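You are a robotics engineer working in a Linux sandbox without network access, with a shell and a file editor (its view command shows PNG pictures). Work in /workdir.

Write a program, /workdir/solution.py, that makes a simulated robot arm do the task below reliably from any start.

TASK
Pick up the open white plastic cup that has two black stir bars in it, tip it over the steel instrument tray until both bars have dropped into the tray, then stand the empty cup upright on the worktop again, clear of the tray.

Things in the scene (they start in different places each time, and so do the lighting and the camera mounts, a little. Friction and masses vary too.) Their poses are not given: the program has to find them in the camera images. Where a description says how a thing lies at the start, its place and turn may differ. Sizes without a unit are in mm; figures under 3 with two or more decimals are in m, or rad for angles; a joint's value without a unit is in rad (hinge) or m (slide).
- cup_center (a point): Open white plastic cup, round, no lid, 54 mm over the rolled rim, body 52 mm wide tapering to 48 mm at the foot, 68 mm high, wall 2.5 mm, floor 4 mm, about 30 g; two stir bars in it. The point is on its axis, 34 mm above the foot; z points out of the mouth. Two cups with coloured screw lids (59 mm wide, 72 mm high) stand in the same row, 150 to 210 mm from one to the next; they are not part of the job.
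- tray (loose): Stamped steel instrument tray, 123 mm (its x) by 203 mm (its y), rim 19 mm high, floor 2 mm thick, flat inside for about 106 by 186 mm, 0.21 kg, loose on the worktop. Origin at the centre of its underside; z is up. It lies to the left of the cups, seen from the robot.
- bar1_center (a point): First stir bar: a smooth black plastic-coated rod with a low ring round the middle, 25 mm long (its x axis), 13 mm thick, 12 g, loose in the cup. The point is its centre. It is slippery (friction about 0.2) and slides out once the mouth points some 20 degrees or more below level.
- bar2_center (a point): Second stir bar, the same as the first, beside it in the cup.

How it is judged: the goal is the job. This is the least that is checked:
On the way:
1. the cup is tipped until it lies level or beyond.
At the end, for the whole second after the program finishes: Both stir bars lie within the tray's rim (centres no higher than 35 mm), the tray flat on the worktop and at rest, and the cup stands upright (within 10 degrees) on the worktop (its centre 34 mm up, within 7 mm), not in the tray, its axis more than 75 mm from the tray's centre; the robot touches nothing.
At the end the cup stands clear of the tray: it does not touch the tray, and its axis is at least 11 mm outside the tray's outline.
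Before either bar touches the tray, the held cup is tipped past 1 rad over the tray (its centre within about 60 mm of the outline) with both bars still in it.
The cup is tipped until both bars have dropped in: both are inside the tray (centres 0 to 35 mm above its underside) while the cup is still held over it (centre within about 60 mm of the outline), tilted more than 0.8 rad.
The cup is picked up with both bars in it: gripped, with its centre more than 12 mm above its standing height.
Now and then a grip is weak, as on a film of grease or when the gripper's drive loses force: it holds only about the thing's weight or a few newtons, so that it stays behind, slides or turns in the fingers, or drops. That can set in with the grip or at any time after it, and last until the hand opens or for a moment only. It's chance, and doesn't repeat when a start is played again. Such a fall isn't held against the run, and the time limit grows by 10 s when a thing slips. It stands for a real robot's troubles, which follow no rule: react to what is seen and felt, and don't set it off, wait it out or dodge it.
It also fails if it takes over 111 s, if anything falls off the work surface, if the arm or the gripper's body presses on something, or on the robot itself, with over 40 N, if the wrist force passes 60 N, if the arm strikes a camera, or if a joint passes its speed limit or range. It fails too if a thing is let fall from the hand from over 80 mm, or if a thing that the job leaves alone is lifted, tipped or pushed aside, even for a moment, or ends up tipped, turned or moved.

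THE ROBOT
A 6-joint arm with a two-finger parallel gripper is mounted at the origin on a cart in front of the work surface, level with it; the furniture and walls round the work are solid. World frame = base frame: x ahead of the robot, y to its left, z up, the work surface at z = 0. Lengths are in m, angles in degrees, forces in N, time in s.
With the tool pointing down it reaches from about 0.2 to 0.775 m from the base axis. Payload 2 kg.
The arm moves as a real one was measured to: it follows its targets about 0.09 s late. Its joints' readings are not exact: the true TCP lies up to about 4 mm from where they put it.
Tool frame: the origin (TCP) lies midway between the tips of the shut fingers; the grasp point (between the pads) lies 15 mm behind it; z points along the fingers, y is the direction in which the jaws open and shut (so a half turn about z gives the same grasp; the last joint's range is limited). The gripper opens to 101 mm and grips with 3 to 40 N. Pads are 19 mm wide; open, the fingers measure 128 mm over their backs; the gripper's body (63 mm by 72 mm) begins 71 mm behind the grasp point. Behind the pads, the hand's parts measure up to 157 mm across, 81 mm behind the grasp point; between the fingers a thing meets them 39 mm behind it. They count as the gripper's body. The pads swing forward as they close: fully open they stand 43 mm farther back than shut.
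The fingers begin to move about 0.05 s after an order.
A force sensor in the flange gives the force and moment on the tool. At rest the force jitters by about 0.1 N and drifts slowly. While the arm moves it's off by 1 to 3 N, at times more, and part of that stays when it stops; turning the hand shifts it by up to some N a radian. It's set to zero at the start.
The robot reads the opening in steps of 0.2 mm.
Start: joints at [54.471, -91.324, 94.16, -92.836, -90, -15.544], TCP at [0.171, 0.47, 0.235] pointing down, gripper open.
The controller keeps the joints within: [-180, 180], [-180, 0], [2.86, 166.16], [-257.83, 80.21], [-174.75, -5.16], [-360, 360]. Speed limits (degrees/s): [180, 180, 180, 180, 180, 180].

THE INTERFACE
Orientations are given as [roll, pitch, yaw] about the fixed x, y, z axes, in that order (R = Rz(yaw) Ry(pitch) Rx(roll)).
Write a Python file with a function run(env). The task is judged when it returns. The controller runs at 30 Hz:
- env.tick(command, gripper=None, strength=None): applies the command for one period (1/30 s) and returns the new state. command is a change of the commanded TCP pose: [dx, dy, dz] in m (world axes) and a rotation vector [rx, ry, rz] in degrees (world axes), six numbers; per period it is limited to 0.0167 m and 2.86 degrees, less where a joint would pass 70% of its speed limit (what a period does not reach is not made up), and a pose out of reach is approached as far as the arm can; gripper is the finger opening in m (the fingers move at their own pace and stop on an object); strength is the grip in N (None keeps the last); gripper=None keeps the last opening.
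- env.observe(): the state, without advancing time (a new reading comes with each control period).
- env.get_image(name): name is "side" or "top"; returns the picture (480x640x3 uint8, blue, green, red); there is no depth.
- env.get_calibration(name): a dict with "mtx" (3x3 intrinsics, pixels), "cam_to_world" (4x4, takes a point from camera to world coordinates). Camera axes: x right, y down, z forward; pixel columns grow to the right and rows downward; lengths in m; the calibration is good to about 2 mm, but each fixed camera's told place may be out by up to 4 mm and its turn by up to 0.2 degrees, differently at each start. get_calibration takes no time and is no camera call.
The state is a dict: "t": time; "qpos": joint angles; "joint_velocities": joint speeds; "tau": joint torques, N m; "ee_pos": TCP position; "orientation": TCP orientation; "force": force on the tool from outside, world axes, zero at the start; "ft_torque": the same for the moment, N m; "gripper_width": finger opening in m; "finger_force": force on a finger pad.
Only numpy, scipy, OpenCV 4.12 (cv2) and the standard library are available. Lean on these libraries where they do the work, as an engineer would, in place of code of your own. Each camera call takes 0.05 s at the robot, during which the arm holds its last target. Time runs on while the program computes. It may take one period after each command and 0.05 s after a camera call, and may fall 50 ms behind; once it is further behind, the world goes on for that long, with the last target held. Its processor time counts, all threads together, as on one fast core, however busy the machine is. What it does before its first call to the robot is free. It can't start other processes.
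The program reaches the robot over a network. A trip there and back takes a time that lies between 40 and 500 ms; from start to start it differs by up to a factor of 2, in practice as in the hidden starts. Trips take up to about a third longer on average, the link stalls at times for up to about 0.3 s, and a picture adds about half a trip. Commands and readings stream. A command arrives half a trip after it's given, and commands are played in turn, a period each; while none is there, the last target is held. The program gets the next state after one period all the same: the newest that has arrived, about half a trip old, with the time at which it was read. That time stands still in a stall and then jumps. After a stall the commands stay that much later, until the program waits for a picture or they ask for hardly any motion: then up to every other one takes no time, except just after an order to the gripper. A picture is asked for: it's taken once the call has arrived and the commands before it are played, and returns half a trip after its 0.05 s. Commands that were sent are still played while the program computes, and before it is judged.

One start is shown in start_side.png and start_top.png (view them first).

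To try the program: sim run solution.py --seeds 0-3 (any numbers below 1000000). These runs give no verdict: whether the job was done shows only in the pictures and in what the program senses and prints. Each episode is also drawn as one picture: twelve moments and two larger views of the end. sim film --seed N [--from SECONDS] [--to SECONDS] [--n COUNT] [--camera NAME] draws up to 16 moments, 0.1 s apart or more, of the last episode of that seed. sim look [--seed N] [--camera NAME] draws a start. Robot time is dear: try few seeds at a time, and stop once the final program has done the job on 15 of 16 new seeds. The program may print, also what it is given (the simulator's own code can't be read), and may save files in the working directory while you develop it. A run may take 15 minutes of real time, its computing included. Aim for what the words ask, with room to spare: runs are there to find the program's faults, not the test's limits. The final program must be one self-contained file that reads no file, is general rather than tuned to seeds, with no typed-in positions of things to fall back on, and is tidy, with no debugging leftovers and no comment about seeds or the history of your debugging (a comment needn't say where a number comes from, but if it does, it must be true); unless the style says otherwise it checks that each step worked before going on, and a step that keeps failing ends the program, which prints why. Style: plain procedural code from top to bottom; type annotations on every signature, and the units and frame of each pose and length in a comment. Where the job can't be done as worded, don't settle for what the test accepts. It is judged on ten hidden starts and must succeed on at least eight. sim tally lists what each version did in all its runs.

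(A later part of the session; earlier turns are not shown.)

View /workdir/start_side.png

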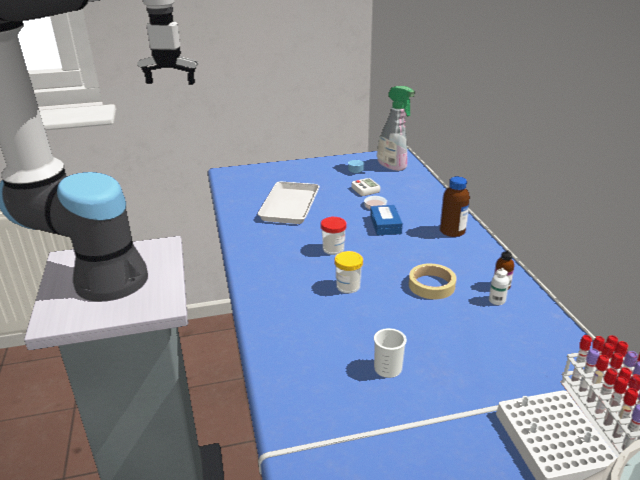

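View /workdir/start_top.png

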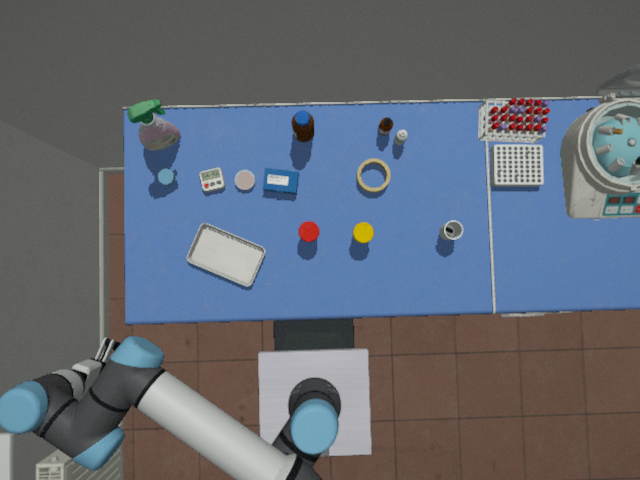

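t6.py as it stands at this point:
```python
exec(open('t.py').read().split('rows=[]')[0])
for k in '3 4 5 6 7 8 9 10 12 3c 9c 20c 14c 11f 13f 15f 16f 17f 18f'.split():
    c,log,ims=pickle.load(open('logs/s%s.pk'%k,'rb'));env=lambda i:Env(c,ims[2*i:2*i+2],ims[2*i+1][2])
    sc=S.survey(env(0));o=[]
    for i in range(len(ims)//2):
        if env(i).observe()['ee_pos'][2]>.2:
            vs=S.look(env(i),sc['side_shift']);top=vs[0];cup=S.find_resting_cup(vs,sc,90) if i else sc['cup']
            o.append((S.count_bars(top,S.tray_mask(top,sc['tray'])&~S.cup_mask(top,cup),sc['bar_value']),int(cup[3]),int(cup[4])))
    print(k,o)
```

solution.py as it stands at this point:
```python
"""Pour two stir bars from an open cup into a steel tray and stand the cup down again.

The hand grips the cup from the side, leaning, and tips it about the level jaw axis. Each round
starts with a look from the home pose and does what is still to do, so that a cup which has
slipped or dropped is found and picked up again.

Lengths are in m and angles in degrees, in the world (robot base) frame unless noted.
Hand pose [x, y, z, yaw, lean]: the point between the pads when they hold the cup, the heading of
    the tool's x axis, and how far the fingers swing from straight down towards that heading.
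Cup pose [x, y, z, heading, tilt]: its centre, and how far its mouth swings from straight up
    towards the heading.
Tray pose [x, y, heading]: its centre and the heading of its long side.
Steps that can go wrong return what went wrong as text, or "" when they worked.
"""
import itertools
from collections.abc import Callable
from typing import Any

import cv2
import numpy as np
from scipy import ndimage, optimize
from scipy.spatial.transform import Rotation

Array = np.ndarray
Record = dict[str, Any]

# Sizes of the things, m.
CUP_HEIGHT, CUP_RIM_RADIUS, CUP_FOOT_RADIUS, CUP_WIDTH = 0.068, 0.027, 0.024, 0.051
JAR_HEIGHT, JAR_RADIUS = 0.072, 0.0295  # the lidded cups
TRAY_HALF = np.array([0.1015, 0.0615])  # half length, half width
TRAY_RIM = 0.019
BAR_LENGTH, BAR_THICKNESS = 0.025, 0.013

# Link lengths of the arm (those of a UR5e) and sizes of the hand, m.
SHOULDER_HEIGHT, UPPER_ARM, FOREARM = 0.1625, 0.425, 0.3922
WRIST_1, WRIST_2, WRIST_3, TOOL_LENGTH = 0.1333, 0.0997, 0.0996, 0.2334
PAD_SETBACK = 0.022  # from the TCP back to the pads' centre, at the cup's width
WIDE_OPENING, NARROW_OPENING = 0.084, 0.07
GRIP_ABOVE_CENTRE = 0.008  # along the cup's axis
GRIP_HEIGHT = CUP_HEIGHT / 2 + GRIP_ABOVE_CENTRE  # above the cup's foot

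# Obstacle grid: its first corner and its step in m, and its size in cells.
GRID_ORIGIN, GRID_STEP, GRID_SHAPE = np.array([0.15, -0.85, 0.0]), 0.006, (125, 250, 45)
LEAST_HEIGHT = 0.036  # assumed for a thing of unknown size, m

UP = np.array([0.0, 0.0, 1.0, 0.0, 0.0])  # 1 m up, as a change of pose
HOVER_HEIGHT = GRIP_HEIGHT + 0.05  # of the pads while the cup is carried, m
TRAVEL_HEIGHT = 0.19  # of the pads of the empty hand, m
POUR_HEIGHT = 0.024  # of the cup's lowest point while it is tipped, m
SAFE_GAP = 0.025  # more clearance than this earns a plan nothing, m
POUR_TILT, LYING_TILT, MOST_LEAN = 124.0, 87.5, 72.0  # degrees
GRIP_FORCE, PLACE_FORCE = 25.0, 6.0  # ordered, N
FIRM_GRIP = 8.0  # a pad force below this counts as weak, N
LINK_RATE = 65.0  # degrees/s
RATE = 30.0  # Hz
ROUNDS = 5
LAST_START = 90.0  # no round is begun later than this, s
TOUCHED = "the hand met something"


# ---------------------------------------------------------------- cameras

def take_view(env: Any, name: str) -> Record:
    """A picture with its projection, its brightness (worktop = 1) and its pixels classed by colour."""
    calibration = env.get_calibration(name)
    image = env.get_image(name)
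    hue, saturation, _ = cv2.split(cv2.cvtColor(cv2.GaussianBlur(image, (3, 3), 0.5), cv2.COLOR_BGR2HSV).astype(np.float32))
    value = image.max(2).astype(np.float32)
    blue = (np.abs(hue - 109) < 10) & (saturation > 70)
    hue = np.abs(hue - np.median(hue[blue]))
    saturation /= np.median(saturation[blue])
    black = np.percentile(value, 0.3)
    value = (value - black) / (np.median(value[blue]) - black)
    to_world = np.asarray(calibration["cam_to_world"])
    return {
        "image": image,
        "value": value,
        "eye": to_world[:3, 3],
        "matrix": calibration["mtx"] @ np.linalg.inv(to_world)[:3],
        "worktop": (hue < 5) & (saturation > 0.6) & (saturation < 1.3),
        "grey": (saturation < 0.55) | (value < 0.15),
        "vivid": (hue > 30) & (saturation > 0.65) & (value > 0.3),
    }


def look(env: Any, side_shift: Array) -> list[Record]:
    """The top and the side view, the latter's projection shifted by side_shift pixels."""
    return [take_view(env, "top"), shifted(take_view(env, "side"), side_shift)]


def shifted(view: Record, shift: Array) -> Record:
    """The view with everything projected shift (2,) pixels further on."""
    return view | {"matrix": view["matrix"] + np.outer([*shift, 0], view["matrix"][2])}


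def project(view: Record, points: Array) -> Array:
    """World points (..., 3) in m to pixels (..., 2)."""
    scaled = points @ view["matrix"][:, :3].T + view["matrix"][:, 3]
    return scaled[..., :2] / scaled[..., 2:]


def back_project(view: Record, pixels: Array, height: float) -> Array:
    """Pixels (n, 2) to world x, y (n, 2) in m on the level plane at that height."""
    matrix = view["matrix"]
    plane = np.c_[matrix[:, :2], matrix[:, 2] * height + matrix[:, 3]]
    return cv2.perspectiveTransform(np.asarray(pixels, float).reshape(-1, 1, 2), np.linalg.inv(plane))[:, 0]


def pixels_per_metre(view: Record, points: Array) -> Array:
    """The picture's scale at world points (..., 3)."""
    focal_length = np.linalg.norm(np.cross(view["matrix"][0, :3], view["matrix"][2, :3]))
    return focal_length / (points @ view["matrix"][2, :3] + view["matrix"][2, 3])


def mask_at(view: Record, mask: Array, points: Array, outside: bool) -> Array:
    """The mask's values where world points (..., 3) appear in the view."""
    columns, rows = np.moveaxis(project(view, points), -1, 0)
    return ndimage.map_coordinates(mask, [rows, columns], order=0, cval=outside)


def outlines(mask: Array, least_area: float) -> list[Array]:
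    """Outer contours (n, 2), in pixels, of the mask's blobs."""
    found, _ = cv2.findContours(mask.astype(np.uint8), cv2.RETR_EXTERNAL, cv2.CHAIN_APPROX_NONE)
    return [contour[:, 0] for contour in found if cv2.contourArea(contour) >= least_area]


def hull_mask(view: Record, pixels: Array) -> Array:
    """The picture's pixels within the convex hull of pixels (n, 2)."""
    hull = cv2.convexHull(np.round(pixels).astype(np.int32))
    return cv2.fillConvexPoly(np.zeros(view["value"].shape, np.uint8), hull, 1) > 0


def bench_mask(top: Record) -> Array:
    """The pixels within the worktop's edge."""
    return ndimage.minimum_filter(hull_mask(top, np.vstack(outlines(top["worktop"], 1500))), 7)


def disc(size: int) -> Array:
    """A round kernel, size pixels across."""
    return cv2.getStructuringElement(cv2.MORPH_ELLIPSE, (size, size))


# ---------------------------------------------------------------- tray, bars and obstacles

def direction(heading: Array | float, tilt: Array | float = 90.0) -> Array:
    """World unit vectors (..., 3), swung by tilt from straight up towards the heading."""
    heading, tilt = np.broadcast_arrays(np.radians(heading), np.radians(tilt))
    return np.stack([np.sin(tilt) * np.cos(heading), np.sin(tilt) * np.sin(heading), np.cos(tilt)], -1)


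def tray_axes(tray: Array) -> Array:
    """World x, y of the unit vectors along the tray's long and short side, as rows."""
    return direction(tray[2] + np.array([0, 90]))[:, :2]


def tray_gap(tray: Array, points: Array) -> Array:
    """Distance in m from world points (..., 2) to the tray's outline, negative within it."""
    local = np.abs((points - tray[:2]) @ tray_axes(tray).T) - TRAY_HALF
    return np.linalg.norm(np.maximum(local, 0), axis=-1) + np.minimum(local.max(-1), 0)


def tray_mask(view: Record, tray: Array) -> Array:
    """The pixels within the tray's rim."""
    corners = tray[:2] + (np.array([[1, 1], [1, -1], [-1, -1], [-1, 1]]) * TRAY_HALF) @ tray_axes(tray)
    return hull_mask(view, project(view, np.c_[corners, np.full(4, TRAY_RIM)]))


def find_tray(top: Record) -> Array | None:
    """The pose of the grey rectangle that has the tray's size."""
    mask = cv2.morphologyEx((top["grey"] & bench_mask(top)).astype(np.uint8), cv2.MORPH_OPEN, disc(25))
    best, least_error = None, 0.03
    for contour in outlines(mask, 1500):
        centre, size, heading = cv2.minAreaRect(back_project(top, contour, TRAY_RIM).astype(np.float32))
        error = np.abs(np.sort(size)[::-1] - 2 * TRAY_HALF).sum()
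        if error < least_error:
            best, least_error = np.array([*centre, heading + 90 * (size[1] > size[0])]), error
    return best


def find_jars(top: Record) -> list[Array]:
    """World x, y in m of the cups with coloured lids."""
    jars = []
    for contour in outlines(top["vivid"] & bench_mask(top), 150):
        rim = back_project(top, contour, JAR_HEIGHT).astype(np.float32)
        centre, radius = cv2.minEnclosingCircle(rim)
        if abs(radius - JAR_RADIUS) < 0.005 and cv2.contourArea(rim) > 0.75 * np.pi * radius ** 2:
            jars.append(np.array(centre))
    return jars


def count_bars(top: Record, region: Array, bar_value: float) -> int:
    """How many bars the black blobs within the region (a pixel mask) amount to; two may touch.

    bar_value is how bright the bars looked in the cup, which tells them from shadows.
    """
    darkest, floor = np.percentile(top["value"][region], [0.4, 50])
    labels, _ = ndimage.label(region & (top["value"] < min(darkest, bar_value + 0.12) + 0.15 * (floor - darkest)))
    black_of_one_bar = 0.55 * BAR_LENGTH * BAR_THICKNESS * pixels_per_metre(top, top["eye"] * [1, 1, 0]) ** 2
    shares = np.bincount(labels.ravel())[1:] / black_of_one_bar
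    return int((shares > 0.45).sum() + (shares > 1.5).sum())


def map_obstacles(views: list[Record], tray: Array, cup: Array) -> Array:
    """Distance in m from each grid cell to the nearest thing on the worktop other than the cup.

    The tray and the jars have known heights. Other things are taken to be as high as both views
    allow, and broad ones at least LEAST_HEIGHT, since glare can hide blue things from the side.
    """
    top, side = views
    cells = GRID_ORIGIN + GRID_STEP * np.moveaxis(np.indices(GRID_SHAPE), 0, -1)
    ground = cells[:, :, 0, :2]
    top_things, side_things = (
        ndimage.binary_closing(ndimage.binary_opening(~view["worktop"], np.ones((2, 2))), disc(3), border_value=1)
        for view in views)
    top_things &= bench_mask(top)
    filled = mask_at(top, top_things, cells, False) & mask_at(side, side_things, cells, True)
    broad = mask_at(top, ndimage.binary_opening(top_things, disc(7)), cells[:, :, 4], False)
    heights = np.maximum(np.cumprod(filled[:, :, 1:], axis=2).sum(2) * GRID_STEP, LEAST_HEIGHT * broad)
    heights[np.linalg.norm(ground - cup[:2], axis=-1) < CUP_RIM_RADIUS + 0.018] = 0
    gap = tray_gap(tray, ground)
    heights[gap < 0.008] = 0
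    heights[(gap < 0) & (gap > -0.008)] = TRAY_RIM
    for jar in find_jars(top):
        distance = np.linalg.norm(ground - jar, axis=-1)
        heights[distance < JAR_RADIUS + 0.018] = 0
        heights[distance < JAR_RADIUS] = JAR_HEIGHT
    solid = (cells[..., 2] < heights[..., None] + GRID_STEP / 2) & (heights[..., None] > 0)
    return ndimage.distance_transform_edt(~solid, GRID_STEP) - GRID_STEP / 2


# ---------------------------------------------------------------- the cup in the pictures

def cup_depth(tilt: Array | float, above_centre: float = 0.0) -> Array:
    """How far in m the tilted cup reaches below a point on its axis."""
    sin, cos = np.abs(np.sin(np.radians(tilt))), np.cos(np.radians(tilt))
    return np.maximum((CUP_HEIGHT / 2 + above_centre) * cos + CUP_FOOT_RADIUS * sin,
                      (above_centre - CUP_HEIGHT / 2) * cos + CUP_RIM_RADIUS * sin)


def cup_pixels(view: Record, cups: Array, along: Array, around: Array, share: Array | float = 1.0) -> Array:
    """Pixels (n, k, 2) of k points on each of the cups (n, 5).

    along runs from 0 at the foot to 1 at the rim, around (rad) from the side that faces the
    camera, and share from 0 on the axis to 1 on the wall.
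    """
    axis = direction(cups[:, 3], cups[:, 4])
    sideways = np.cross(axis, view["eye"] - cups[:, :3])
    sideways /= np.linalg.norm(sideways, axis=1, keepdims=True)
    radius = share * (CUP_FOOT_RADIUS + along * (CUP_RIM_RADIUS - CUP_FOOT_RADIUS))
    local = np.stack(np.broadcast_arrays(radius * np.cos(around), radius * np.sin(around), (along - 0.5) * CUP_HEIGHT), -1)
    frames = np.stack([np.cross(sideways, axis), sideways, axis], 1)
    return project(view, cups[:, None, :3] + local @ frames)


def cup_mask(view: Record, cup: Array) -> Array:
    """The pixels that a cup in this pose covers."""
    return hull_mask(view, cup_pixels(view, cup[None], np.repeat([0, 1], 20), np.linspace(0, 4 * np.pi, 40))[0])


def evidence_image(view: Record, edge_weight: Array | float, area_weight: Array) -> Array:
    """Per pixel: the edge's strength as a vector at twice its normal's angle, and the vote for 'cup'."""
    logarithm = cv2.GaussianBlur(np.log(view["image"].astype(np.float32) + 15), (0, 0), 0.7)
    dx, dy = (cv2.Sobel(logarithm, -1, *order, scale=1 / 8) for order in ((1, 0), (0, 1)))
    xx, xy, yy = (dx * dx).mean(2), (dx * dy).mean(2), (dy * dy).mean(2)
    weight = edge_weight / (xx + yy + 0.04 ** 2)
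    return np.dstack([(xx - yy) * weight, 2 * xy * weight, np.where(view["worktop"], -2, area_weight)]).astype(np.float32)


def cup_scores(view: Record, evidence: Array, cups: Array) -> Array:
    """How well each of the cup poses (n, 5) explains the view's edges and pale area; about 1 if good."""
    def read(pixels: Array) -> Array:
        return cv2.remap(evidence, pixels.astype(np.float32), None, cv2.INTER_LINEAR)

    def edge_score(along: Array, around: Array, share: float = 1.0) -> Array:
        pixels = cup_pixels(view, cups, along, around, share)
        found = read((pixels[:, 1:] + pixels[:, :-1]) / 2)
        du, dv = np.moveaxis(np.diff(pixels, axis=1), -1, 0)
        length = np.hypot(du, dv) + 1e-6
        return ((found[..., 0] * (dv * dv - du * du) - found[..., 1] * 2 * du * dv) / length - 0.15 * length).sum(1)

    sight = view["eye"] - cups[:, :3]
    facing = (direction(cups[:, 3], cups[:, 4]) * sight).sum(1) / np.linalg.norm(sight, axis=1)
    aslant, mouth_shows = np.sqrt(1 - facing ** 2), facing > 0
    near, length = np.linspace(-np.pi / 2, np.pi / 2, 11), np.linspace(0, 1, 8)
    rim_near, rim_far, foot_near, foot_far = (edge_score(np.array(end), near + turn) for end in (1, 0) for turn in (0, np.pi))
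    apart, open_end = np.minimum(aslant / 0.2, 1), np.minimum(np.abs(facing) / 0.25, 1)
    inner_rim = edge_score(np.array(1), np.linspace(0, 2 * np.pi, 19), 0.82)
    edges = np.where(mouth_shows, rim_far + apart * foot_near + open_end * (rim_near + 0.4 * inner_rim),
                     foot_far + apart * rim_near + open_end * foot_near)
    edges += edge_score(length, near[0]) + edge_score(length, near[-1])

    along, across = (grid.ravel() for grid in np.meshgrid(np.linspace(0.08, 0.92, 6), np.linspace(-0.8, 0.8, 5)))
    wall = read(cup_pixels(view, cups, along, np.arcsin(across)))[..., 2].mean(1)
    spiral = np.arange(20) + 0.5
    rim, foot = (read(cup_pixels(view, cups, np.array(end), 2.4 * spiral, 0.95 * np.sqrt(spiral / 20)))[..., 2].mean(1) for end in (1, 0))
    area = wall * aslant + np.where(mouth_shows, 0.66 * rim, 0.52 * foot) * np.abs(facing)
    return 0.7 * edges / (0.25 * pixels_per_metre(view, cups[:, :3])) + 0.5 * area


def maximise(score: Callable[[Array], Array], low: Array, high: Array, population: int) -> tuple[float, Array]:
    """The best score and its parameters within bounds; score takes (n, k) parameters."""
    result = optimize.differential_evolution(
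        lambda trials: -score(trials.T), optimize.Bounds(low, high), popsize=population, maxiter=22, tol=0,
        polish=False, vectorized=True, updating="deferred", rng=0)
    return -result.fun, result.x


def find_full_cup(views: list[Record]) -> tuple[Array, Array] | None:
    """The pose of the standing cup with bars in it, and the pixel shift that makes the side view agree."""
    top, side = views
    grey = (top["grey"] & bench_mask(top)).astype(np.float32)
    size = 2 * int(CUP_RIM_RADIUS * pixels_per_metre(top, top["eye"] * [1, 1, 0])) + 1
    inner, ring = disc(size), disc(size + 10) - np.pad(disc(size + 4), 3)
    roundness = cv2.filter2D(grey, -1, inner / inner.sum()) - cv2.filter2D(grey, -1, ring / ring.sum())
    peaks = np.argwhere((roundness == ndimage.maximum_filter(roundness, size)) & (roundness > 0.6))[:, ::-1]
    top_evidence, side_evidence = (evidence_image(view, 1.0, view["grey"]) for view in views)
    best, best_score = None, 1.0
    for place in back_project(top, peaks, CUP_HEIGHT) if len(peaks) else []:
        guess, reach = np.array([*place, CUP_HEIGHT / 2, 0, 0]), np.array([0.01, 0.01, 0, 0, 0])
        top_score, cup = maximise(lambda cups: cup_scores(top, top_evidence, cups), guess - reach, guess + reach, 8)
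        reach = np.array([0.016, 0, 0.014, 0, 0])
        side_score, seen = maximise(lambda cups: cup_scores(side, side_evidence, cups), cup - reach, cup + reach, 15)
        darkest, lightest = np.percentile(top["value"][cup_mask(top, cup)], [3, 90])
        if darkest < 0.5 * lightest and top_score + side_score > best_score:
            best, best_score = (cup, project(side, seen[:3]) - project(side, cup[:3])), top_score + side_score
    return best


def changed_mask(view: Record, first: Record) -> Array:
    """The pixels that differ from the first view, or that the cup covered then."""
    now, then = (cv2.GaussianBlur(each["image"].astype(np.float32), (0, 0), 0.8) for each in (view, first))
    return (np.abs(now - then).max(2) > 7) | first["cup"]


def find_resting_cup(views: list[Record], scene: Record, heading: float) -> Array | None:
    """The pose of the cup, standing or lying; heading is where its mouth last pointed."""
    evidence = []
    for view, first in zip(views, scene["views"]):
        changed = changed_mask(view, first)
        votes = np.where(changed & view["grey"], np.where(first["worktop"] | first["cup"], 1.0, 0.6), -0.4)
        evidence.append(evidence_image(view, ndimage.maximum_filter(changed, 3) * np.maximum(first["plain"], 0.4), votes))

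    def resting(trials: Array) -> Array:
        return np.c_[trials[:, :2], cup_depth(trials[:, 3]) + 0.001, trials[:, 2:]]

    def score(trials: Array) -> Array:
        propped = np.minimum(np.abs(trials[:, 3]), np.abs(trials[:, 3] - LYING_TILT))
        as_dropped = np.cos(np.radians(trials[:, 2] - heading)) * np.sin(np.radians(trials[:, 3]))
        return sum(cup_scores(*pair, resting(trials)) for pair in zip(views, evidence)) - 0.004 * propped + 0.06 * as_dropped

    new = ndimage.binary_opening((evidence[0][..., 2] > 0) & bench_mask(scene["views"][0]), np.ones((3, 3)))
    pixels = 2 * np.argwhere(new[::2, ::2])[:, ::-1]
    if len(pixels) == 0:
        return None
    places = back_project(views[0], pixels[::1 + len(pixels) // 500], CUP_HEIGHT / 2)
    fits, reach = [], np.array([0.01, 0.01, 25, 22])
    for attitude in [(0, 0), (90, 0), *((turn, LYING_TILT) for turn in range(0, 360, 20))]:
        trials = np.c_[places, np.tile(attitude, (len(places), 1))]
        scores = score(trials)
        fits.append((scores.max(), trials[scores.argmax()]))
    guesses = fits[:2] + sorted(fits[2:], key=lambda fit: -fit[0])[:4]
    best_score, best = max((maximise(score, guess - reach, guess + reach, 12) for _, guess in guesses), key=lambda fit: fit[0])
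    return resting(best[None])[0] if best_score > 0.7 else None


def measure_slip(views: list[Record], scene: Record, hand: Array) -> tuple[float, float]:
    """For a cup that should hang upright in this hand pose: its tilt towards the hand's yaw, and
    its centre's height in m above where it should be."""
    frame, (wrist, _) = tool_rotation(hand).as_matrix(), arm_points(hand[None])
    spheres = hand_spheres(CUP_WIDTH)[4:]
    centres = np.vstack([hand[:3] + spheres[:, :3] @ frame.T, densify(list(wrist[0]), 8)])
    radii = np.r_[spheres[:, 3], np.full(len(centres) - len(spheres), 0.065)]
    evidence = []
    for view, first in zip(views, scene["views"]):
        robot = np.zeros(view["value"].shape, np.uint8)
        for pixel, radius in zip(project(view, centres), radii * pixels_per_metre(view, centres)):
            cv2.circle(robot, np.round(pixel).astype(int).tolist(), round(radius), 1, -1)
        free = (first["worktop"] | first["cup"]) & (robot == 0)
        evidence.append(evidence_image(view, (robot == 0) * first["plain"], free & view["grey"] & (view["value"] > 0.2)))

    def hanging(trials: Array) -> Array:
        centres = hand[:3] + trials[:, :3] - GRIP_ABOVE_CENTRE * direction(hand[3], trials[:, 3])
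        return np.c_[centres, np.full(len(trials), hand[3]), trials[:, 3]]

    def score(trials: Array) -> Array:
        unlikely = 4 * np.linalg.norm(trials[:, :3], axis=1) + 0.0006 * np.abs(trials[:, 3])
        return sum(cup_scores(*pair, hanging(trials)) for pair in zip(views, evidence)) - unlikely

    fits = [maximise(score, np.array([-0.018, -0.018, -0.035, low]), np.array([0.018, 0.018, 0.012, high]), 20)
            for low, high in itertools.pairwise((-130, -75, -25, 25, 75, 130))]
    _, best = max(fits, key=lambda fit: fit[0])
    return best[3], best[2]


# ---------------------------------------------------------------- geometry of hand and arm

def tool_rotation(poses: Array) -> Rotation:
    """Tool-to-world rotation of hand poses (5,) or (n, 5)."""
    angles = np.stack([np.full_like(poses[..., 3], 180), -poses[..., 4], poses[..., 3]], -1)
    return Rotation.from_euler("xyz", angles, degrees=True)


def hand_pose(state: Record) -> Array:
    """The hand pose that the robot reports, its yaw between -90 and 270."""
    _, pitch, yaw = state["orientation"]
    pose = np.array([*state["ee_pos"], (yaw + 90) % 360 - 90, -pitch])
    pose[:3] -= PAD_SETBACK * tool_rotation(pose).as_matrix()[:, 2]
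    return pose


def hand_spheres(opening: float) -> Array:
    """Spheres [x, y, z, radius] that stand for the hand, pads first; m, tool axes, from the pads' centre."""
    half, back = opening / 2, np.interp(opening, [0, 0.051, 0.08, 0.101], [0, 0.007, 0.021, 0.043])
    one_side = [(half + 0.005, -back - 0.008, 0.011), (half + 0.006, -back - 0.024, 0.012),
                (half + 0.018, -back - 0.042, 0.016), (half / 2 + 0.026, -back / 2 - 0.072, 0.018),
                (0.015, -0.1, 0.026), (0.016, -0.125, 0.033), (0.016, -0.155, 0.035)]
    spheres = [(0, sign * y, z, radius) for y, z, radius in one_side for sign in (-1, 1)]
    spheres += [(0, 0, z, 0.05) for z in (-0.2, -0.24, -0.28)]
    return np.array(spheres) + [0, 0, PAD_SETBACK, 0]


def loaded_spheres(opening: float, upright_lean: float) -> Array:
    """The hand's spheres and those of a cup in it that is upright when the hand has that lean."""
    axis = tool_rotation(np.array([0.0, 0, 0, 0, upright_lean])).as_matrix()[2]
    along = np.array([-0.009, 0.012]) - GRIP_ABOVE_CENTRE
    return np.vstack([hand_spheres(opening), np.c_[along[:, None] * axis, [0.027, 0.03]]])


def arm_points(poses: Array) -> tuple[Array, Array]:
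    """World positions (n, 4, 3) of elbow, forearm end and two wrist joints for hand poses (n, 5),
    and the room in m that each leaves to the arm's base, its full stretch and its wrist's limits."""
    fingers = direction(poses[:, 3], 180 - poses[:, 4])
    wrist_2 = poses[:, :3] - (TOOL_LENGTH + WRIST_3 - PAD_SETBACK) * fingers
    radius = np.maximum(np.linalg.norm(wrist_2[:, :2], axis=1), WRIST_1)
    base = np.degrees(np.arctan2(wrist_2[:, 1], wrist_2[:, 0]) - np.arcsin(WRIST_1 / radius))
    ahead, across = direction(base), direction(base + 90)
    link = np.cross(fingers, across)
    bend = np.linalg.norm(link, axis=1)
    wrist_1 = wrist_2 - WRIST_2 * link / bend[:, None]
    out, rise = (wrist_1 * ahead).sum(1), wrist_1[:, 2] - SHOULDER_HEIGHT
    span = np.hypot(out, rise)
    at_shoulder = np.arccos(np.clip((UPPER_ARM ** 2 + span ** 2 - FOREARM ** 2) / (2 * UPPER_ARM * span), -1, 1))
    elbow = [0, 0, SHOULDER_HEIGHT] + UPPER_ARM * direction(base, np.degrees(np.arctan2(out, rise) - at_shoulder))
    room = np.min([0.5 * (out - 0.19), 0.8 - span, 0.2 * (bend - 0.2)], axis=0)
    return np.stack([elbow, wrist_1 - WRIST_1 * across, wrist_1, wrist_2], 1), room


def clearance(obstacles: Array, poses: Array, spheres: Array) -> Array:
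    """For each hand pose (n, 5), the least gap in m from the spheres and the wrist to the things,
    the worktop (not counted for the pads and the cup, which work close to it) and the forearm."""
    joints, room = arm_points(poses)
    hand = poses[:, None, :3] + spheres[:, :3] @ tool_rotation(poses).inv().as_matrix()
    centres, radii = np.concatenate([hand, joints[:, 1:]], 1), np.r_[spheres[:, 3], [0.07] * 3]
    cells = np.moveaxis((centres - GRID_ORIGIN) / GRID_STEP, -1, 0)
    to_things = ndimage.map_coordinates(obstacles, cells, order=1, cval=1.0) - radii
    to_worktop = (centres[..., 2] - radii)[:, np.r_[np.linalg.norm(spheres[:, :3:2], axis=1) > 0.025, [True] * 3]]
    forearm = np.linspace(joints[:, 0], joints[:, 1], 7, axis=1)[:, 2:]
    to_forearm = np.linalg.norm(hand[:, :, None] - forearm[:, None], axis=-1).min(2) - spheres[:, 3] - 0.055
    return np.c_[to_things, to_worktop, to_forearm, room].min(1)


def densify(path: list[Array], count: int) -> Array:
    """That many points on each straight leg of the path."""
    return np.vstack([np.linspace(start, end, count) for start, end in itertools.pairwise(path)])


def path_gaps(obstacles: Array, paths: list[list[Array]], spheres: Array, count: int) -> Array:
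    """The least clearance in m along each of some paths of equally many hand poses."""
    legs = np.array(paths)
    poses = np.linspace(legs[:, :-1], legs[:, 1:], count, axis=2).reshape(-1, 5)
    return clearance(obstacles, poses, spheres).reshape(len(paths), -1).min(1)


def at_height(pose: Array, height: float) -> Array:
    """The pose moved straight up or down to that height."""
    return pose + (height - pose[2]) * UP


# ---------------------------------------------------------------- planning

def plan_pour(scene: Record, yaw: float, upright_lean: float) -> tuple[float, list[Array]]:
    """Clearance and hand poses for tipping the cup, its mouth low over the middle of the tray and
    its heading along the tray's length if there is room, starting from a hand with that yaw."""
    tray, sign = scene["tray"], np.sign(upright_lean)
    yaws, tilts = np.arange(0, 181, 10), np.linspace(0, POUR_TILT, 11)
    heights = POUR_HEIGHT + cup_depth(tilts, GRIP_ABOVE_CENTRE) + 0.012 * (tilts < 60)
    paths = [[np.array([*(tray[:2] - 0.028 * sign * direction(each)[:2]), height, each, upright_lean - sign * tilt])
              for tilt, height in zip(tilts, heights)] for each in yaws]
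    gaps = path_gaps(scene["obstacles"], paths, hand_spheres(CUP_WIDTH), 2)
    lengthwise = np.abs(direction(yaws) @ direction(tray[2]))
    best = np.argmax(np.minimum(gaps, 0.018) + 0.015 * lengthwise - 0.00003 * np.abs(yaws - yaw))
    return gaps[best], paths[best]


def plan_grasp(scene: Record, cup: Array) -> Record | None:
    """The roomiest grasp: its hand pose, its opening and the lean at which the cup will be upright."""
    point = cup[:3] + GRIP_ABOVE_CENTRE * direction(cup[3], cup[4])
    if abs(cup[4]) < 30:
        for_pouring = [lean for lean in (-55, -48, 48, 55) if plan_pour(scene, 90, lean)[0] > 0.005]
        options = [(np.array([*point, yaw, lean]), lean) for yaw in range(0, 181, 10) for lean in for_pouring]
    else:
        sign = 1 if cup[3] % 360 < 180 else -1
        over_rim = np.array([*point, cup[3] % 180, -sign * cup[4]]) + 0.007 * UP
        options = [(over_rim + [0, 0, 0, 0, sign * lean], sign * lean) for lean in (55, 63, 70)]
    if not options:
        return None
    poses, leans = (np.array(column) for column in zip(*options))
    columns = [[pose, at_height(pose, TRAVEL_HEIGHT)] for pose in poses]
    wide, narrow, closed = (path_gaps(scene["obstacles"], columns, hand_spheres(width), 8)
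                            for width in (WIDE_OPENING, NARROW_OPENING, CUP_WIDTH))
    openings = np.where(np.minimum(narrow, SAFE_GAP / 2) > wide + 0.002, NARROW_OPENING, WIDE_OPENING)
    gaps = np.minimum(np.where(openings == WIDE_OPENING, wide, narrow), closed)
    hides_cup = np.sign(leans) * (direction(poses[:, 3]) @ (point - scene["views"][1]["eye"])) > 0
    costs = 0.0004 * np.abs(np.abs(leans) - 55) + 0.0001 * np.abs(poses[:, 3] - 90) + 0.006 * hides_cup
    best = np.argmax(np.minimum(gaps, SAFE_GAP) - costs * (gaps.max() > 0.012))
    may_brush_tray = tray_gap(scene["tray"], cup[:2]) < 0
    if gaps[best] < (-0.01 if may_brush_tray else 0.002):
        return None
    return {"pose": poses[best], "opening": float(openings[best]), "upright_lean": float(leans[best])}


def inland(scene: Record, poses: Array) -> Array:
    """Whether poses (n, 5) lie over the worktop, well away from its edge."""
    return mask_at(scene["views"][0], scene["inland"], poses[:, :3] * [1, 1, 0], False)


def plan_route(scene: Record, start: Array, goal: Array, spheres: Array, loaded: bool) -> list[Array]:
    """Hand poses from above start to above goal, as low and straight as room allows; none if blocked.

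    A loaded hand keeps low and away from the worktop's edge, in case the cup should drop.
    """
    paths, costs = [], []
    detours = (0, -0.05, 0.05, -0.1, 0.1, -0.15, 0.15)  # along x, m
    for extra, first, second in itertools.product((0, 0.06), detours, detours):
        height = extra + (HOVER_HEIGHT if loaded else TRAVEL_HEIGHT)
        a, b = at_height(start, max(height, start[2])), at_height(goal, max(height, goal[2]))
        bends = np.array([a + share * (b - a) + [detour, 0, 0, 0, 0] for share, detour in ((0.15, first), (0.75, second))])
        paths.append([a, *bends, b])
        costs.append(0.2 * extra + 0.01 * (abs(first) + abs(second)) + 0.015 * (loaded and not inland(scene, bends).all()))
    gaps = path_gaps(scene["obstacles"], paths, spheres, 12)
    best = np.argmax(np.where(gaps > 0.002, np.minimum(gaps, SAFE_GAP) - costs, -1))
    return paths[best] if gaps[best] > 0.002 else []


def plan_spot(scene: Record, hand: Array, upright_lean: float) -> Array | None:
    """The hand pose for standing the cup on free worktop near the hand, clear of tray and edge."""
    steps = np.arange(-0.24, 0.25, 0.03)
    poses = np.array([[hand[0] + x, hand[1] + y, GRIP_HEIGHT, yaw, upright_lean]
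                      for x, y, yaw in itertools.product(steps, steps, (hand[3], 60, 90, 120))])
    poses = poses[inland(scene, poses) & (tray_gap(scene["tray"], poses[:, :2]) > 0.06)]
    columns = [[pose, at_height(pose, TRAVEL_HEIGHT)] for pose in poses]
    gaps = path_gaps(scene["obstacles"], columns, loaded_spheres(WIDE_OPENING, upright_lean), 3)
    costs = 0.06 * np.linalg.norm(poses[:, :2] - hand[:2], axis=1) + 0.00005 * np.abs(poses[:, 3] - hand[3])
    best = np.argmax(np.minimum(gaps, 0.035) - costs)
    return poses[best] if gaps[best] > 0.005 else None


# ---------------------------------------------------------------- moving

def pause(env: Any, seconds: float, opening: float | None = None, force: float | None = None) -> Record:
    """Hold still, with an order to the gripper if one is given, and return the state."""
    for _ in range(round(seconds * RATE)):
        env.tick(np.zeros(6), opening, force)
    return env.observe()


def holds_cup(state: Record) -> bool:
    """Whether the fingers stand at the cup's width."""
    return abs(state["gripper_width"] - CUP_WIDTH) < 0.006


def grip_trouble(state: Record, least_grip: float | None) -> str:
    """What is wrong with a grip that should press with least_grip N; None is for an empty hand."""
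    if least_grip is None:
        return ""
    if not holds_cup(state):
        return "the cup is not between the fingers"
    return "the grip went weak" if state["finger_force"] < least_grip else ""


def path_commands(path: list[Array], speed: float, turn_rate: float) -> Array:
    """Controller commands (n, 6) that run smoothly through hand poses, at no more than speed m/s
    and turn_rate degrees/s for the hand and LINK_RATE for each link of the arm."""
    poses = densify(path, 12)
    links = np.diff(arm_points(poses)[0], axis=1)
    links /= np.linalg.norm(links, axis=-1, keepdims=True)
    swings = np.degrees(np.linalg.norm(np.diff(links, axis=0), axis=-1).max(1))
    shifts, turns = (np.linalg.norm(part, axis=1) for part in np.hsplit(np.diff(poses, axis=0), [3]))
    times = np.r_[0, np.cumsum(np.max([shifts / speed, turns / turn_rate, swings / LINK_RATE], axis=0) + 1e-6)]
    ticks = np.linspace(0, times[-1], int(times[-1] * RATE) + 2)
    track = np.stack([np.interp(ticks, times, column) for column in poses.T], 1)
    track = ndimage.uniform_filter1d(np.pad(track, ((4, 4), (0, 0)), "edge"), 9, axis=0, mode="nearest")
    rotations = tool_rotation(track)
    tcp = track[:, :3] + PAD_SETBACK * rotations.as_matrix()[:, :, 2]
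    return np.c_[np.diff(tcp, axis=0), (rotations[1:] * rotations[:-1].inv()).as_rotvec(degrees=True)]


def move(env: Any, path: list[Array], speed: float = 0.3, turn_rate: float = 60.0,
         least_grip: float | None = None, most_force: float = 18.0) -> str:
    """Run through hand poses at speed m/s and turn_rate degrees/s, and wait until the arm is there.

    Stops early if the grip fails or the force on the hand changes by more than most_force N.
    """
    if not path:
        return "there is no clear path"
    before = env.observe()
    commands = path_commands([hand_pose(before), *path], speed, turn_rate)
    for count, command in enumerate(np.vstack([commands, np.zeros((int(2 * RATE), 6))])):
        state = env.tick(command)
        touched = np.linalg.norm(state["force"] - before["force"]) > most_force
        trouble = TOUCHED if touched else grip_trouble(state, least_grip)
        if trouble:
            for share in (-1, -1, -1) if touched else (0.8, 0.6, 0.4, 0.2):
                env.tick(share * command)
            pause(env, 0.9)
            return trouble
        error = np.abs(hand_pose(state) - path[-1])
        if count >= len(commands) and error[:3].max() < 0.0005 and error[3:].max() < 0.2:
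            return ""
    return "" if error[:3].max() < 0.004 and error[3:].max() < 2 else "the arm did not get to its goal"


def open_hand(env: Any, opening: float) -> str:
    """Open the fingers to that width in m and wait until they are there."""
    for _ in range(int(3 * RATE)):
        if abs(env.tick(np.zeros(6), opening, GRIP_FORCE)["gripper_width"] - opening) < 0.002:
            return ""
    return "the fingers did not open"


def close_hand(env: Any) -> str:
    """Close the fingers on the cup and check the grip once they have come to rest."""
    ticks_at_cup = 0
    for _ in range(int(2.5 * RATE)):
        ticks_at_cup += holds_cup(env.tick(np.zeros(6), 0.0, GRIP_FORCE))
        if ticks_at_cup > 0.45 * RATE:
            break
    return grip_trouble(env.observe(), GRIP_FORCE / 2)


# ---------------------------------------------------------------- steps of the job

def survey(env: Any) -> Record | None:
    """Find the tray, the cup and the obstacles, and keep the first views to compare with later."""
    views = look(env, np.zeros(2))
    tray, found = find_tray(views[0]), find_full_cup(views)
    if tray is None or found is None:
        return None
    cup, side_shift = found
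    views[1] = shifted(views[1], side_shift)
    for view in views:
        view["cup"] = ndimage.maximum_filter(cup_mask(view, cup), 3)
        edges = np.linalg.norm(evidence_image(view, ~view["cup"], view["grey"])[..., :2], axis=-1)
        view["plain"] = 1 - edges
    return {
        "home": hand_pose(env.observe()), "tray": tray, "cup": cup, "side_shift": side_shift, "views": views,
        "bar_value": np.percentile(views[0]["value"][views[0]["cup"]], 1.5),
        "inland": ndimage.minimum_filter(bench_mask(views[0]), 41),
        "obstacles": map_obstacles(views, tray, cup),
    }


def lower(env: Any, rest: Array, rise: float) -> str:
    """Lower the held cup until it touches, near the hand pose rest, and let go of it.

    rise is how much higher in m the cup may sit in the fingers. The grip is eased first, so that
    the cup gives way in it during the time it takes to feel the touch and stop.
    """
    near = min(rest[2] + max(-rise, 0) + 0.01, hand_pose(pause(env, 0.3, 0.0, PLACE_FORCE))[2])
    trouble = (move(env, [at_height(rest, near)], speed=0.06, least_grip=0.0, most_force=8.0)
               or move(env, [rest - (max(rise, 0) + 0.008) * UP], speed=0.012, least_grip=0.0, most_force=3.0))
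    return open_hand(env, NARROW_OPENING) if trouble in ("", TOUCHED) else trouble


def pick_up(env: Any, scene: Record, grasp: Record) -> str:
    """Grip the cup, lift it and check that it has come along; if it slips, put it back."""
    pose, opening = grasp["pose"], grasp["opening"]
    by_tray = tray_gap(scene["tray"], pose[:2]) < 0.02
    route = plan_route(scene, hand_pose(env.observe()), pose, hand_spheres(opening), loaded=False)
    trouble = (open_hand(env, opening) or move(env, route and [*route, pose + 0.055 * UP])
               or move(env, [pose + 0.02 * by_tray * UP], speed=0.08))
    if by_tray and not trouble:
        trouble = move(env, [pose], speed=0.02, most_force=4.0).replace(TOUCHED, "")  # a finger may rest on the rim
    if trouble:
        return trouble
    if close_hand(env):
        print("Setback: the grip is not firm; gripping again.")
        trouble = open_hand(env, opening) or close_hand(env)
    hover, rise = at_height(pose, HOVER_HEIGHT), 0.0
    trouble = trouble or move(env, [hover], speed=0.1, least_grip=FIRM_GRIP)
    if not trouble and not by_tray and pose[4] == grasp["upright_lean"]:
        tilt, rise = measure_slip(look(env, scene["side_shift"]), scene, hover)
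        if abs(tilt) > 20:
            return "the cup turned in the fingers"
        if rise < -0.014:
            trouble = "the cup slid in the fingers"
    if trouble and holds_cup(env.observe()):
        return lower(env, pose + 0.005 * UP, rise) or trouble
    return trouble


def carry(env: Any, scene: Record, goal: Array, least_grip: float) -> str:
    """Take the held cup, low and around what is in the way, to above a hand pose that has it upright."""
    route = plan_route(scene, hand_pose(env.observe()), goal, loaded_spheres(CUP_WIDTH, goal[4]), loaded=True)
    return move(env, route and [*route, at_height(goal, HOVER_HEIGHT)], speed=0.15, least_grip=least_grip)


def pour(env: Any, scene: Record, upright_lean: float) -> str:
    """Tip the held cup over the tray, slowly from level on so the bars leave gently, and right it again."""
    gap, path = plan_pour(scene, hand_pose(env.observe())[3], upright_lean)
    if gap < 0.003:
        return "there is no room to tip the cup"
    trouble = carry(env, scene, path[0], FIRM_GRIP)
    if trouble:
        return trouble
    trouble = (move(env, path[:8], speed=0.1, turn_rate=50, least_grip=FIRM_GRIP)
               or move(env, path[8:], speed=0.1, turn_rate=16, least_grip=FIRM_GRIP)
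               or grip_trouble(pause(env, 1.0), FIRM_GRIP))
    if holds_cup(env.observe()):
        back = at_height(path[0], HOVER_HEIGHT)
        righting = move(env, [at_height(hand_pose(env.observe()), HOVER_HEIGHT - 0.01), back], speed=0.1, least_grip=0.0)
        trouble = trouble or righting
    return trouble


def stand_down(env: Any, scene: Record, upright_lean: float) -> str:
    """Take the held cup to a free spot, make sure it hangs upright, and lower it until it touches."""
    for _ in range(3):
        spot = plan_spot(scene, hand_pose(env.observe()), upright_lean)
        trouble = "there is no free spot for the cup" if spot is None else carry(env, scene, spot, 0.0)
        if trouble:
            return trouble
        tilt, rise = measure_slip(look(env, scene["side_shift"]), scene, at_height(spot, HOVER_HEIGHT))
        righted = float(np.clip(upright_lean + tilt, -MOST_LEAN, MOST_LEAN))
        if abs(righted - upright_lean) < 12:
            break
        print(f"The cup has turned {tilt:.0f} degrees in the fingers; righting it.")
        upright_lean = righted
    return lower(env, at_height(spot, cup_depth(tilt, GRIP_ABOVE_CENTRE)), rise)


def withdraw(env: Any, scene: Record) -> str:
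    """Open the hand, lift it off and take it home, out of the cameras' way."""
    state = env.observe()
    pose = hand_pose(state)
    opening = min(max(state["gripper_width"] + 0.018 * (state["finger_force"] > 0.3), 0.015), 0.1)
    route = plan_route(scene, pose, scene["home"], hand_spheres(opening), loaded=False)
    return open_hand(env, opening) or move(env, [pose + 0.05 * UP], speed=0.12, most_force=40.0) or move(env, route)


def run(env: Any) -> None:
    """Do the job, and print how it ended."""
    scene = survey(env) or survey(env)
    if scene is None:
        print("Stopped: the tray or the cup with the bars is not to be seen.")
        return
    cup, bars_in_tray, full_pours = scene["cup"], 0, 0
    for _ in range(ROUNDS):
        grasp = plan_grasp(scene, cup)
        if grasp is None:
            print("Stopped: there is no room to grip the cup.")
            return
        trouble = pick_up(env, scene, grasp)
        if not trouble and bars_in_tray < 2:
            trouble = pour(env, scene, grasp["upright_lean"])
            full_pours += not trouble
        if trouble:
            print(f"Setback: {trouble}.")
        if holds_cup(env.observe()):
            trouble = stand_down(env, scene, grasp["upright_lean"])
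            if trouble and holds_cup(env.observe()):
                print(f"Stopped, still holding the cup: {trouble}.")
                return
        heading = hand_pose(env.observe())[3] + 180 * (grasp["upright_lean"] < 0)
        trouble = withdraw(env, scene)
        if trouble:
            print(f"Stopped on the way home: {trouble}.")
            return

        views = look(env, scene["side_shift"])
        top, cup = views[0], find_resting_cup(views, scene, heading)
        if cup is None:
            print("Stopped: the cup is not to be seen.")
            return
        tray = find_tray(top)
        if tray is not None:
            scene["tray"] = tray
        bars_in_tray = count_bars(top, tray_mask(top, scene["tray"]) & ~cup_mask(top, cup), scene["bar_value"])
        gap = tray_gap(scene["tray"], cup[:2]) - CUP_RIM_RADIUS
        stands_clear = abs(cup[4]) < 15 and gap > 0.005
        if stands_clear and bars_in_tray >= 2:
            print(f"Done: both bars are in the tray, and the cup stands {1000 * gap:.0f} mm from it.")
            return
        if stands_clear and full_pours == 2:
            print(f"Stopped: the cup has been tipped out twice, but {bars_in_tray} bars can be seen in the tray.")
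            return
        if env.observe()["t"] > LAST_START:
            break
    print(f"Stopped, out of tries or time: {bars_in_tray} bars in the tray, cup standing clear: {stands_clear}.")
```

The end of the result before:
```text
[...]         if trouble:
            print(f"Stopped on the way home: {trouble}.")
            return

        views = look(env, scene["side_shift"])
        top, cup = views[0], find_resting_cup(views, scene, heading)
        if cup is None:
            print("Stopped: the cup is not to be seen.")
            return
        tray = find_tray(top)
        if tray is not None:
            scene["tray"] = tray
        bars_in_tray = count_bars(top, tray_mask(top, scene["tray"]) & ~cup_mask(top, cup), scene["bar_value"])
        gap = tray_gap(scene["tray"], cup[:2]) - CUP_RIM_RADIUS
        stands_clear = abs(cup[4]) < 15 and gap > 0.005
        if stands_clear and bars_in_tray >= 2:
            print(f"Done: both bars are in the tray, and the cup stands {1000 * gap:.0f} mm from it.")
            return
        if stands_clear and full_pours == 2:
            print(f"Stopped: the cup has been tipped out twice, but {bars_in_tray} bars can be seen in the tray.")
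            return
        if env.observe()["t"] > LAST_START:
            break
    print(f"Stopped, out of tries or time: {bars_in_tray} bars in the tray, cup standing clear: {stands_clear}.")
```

```bash
cd /workdir; python3 - <<'E'
s=open('solution.py').read()
def rep(a,b,n=1):
    global s
    assert s.count(a)==n,a
    s=s.replace(a,b)
rep('''            pause(env, 0.9)
            return trouble
''','''            come_to_rest(env)
            return trouble
''')
rep('''def holds_cup(''','''def come_to_rest(env: Any) -> None:
    """Wait until the commands under way have been played and the arm stands still."""
    pause(env, 0.8)
    for _ in range(int(RATE)):
        if np.abs(env.tick(np.zeros(6))["joint_velocities"]).max() < 0.6:
            return


def holds_cup(''')
rep('''    hover, rise = at_height(pose, HOVER_HEIGHT), 0.0
''','''    hover, rise = at_height(pose, HOVER_HEIGHT), 0.0
    hover[4] += np.clip(grasp["upright_lean"] - pose[4], -25, 25)  # raises a lying cup's mouth, to keep the bars in
''')
rep("propped = np.minimum(np.abs(trials[:, 3]), np.abs(trials[:, 3] - LYING_TILT))","propped = np.abs(trials[:, 3:] - [0, LYING_TILT, 180]).min(1)")
rep("[(0, 0), (90, 0), *((turn","[(0, 0), (90, 0), (0, 180), *((turn")
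rep("fits[:2] + sorted(fits[2:]","fits[:3] + sorted(fits[3:]")
rep("the cup, standing or lying; heading","the cup, standing, lying or upside down; heading")
rep('''        if cup is None:
            print("Stopped: the cup is not to be seen.")
''','''        if cup is None or cup[4] > 150:
            print("Stopped: the cup is " + ("not to be seen." if cup is None else "upside down."))
''')
open('solution.py','w').write(s)
d=s.replace("        if darkest < 0.5","        print('   cand',cup[:2].round(2),round(top_score,2),round(side_score,2),round(darkest/lightest,2))\n        if darkest < 0.5")
d=d.replace("    best_score, best = max((maximise(score, guess - reach, guess + reach, 12) for _, guess in guesses), key=lambda fit: fit[0])\n","    F=[maximise(score, guess - reach, guess + reach, 12) for _, guess in guesses];print('   fits',[(round(float(a),2),int(b[2]),int(b[3])) for a,b in F]);best_score,best=max(F,key=lambda f:f[0])\n")
import os;os.makedirs('dbg',exist_ok=True);open('dbg/solution.py','w').write(d)
E
cp off.py t.py t6.py dbg/; sed -i "s/'3 4 5 6 7 8 9 10 12 /'3 4 6 7 10 12 /" dbg/t6.py; python3 dbg/t6.py
```

```text
   cand [0.65 0.26] 0.58 -0.08 0.45
   cand [0.65 0.17] 0.7 0.16 0.76
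   cand [0.65 0.18] 0.7 0.17 0.76
   cand [0.64 0.08] 0.29 0.11 0.68
   cand [0.64 0.08] 0.29 0.11 0.69
   cand [ 0.47 -0.44] 0.97 1.27 0.1
   fits [(2.32, -23, 0), (2.32, 107, 0), (1.79, -24, 176), (1.27, 68, 104), (1.28, 68, 103), (1.12, 251, 93), (1.12, 251, 93)]
3 [(0, 0, 0), (2, 107, 0)]
   cand [0.64 0.27] 0.54 -0.17 0.49
   cand [0.64 0.08] 0.3 0.0 0.83
   cand [0.64 0.18] 0.68 0.16 0.67
   cand [0.64 0.18] 0.68 0.16 0.67
   cand [0.64 0.08] 0.31 0.0 0.8
   cand [ 0.62 -0.04] 0.86 1.17 0.09
   fits [(1.98, 24, 0), (1.98, 69, 0), (1.58, 3, 178), (1.0, 65, 82), (1.0, 65, 82), (0.86, 245, 94), (0.86, 245, 93)]
4 [(0, 0, 0), (2, 69, 0)]
   cand [ 0.8  -0.83] 0.54 -0.17 0.39
   cand [0.65 0.27] 0.59 -0.2 0.58
   cand [0.64 0.18] 0.7 0.15 0.71
   cand [0.64 0.18] 0.7 0.15 0.71
   cand [0.64 0.08] 0.31 0.14 0.78
   cand [0.64 0.08] 0.31 0.14 0.81
   cand [0.64 0.08] 0.31 0.14 0.78
   cand [ 0.54 -0.22] 0.68 1.21 0.32
   fits [(1.86, 23, -1), (1.85, 66, 0), (1.53, 23, 178), (1.19, 79, 75), (1.03, 260, 103), (1.19, 80, 74), (1.19, 80, 75)]
6 [(0, 0, 0), (2, 23, -1)]
   cand [ 0.8  -0.83] 0.55 -0.17 0.35
   cand [0.65 0.27] 0.53 -0.26 0.5
   cand [0.65 0.18] 0.7 0.12 0.71
   cand [0.65 0.18] 0.7 0.12 0.71
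   cand [0.65 0.18] 0.7 0.12 0.71
   cand [0.64 0.08] 0.35 -0.29 0.73
   cand [ 0.59 -0.31] 0.93 1.21 0.13
   fits [(2.18, 20, -1), (2.16, 65, 0), (1.65, 8, 176), (1.01, 64, 93), (0.9, 244, 93), (1.01, 64, 92), (0.4, 159, 87)]
7 [(0, 0, 0), (2, 20, -1)]
   cand [0.65 0.27] 0.54 -0.17 0.49
   cand [0.64 0.18] 0.7 0.18 0.82
   cand [0.64 0.18] 0.7 0.18 0.82
   cand [0.64 0.08] 0.31 -0.33 0.65
   cand [0.64 0.08] 0.31 -0.33 0.65
   cand [0.64 0.08] 0.31 -0.33 0.65
   cand [ 0.6  -0.88] 0.54 -0.17 0.48
   cand [ 0.53 -0.2 ] 0.9 1.21 0.12
   fits [(2.09, 1, 0), (2.1, 73, 0), (1.64, 21, 181), (1.07, 70, 89), (1.07, 70, 91), (0.93, 250, 94), (0.93, 250, 94)]
10 [(0, 0, 0), (2, 73, 0)]
   cand [ 0.79 -0.82] 0.54 -0.17 0.37
   cand [0.65 0.27] 0.51 -0.18 0.52
   cand [0.65 0.18] 0.65 0.16 0.75
   cand [0.64 0.18] 0.65 0.16 0.75
   cand [0.64 0.08] 0.32 0.25 0.76
   cand [0.64 0.08] 0.32 0.25 0.76
   cand [ 0.58 -0.02] 0.84 1.1 0.05
   fits [(2.11, 20, 0), (2.11, 74, 0), (1.72, -22, 182), (1.3, 85, 76), (1.14, 265, 103), (1.3, 85, 76), (1.3, 84, 76)]
12 [(0, 0, 0), (2, 74, 0)]
   cand [0.65 0.26] 0.58 -0.08 0.45
   cand [0.65 0.17] 0.7 0.16 0.76
   cand [0.65 0.18] 0.7 0.17 0.76
   cand [0.64 0.08] 0.29 0.11 0.68
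   cand [0.64 0.08] 0.29 0.11 0.69
   cand [ 0.47 -0.44] 0.97 1.27 0.1
   fits [(1.37, 23, -2), (1.4, 99, -4), (1.36, 4, 179), (1.03, 83, 81), (0.93, 262, 100), (1.03, 82, 82), (0.93, 262, 100)]
3c [(0, 0, 0), (0, 99, -4)]
   cand [0.78 0.01] 0.33 0.78 0.04
   cand [0.66 0.27] 0.48 -0.24 0.44
   cand [0.65 0.18] 0.74 0.05 0.62
   cand [0.65 0.18] 0.74 0.05 0.62
   cand [0.65 0.08] 0.35 -0.15 0.76
   cand [0.65 0.08] 0.35 -0.16 0.76
   cand [0.54 0.11] 0.88 1.02 0.05
   fits [(0.61, -17, 1), (0.6, 67, 1), (0.55, 0, 181), (0.95, 268, 89), (1.1, 90, 87), (1.1, 91, 87), (0.94, 99, 89)]
9c [(0, 0, 0), (0, 90, 87)]
   cand [0.65 0.26] 0.58 -0.13 0.43
   cand [0.64 0.18] 0.79 0.25 0.56
   cand [0.64 0.18] 0.79 0.25 0.56
   cand [0.64 0.18] 0.79 0.25 0.54
   cand [0.64 0.18] 0.79 0.25 0.56
   cand [0.64 0.07] 0.31 0.09 0.6
   cand [ 0.47 -0.08] 0.87 0.98 -0.09
   cand [ 0.47 -0.08] 0.87 0.98 -0.09
   fits [(0.54, -24, -12), (0.6, 98, 11), (0.5, -24, 168), (0.94, 83, 88), (0.94, 83, 88), (0.77, 266, 88), (0.77, 267, 93)]
20c [(0, 0, 0), (0, 83, 88)]
   cand [0.65 0.27] 0.55 -0.05 0.5
   cand [0.64 0.18] 0.64 0.17 0.87
   cand [0.64 0.18] 0.64 0.17 0.87
   cand [0.64 0.08] 0.33 0.15 0.62
   cand [0.64 0.18] 0.64 0.17 0.87
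   cand [ 0.42 -0.28] 0.95 1.24 0.05
   fits [(0.26, 12, 0), (0.26, 108, 0), (0.25, 3, 161), (1.05, 305, 86), (0.9, 124, 92), (0.91, 124, 92), (1.05, 304, 86)]
14c [(0, 0, 0), (2, 305, 86)]
   cand [0.77 0.  ] 0.3 0.35 0.06
   cand [ 0.74 -0.27] -0.3 0.06 0.37
   cand [0.65 0.27] 0.5 -0.12 0.39
   cand [0.64 0.18] 0.73 0.21 0.6
   cand [0.64 0.18] 0.73 0.21 0.6
   cand [0.64 0.18] 0.73 0.21 0.6
   cand [0.64 0.08] 0.35 -0.39 0.65
   cand [ 0.51 -0.4 ] 1.03 1.26 -0.01
   fits [(0.67, 5, 1), (0.66, 110, 0), (0.63, 16, 180), (1.02, 239, 87), (0.75, 64, 87), (0.75, 64, 87), (1.02, 238, 87)]
   fits [(1.86, 14, 0), (1.86, 66, 0), (1.51, -14, 179), (1.14, 83, 79), (0.95, 263, 100), (1.14, 82, 79), (1.14, 83, 79)]
11f [(0, 0, 0), (0, 239, 87), (2, 14, 0)]
   cand [ 0.79 -0.82] 0.5 -0.17 0.49
   cand [0.78 0.01] 0.23 0.3 0.13
   cand [0.65 0.27] 0.52 -0.14 0.51
   cand [0.65 0.18] 0.67 0.14 0.75
   cand [0.64 0.08] 0.31 0.16 0.66
   cand [0.65 0.18] 0.67 0.14 0.76
   cand [0.64 0.08] 0.31 0.16 0.66
   cand [ 0.58 -0.08] 0.81 0.95 0.2
   fits [(0.39, -24, -3), (0.47, 101, 18), (0.49, -11, 179), (1.02, 272, 90), (0.94, 91, 95), (0.81, 84, 87), (0.96, 271, 88)]
   fits [(2.01, 14, 0), (2.02, 66, -2), (1.61, -24, 181), (1.29, 84, 74), (1.14, 264, 105), (1.29, 84, 74), (1.14, 264, 105)]
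13f [(0, 0, 0), (0, 272, 90), (2, 66, -2)]
   cand [0.65 0.27] 0.49 -0.1 0.57
   cand [0.64 0.18] 0.58 0.2 0.71
   cand [0.64 0.18] 0.58 0.2 0.71
   cand [0.64 0.08] 0.27 0.13 0.81
   cand [0.64 0.08] 0.27 0.13 0.81
   cand [0.64 0.08] 0.27 0.13 0.81
   cand [ 0.44 -0.09] 0.63 1.22 0.27
   cand [ 0.44 -0.09] 0.63 1.22 0.27
   fits [(1.56, 18, 0), (1.56, 72, 0), (1.31, 7, 180), (0.9, 83, 85), (0.75, 260, 95), (0.9, 84, 84), (0.9, 84, 84)]
   fits [(2.02, 24, 0), (2.05, 82, -2), (1.63, -24, 180), (1.27, 83, 75), (1.1, 262, 104), (1.27, 83, 74), (1.11, 262, 104)]
15f [(0, 0, 0), (0, 72, 0), (2, 82, -2)]
   cand [0.78 0.01] 0.29 0.43 0.03
   cand [0.65 0.26] 0.53 -0.08 0.49
   cand [0.64 0.18] 0.71 0.19 0.62
   cand [0.64 0.07] 0.34 0.15 0.77
   cand [0.64 0.07] 0.34 0.16 0.75
   cand [0.64 0.07] 0.34 0.15 0.77
   cand [0.49 0.03] 0.83 1.22 0.06
   cand [0.49 0.03] 0.83 1.22 0.06
   fits [(2.05, -21, 0), (2.06, 102, -1), (1.65, -21, 181), (1.08, 77, 85), (0.95, 256, 94), (1.08, 77, 85), (0.95, 256, 94)]
   fits [(2.11, 23, 0), (2.11, 65, -1), (1.69, 24, 178), (1.34, 78, 74), (1.18, 257, 105), (1.34, 78, 74), (1.35, 78, 74)]
16f [(0, 0, 0), (0, 102, -1), (2, 23, 0)]
   cand [0.76 0.01] 0.33 0.17 0.07
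   cand [ 0.75 -0.26] -0.14 0.07 0.32
   cand [0.64 0.18] 0.72 0.25 0.58
   cand [0.64 0.18] 0.72 0.25 0.58
   cand [0.64 0.08] 0.31 0.18 0.65
   cand [0.64 0.08] 0.31 0.18 0.65
   cand [ 0.39 -0.36] 0.9 1.28 0.18
   fits [(0.96, -19, 0), (0.96, 78, 0), (0.91, -21, 180), (2.04, 95, 87), (1.77, 274, 90), (2.04, 96, 87), (1.77, 274, 90)]
   fits [(2.07, 3, 0), (2.07, 66, 0), (1.68, 19, 179), (1.19, 82, 79), (1.2, 83, 79), (1.04, 262, 100), (1.05, 263, 100)]
17f [(0, 0, 0), (0, 95, 87), (2, 66, 0)]
   cand [0.65 0.27] 0.55 -0.1 0.42
   cand [0.64 0.18] 0.68 0.16 0.75
   cand [0.64 0.18] 0.68 0.16 0.74
   cand [0.64 0.18] 0.68 0.16 0.75
   cand [0.64 0.08] 0.32 0.13 0.61
   cand [0.64 0.08] 0.32 0.13 0.61
   cand [ 0.56 -0.3 ] 0.97 1.25 0.06
   fits [(0.83, -22, -2), (0.84, 83, 4), (0.77, 1, 174), (1.22, 260, 89), (1.27, 81, 89), (1.05, 76, 89), (1.27, 81, 89)]
   fits [(1.63, 17, -3), (1.61, 112, -1), (1.28, 3, 182), (0.86, 83, 85), (0.71, 260, 95), (0.86, 83, 85), (0.9, 84, 78)]
18f [(0, 0, 0), (2, 81, 89), (2, 17, -3)]
```

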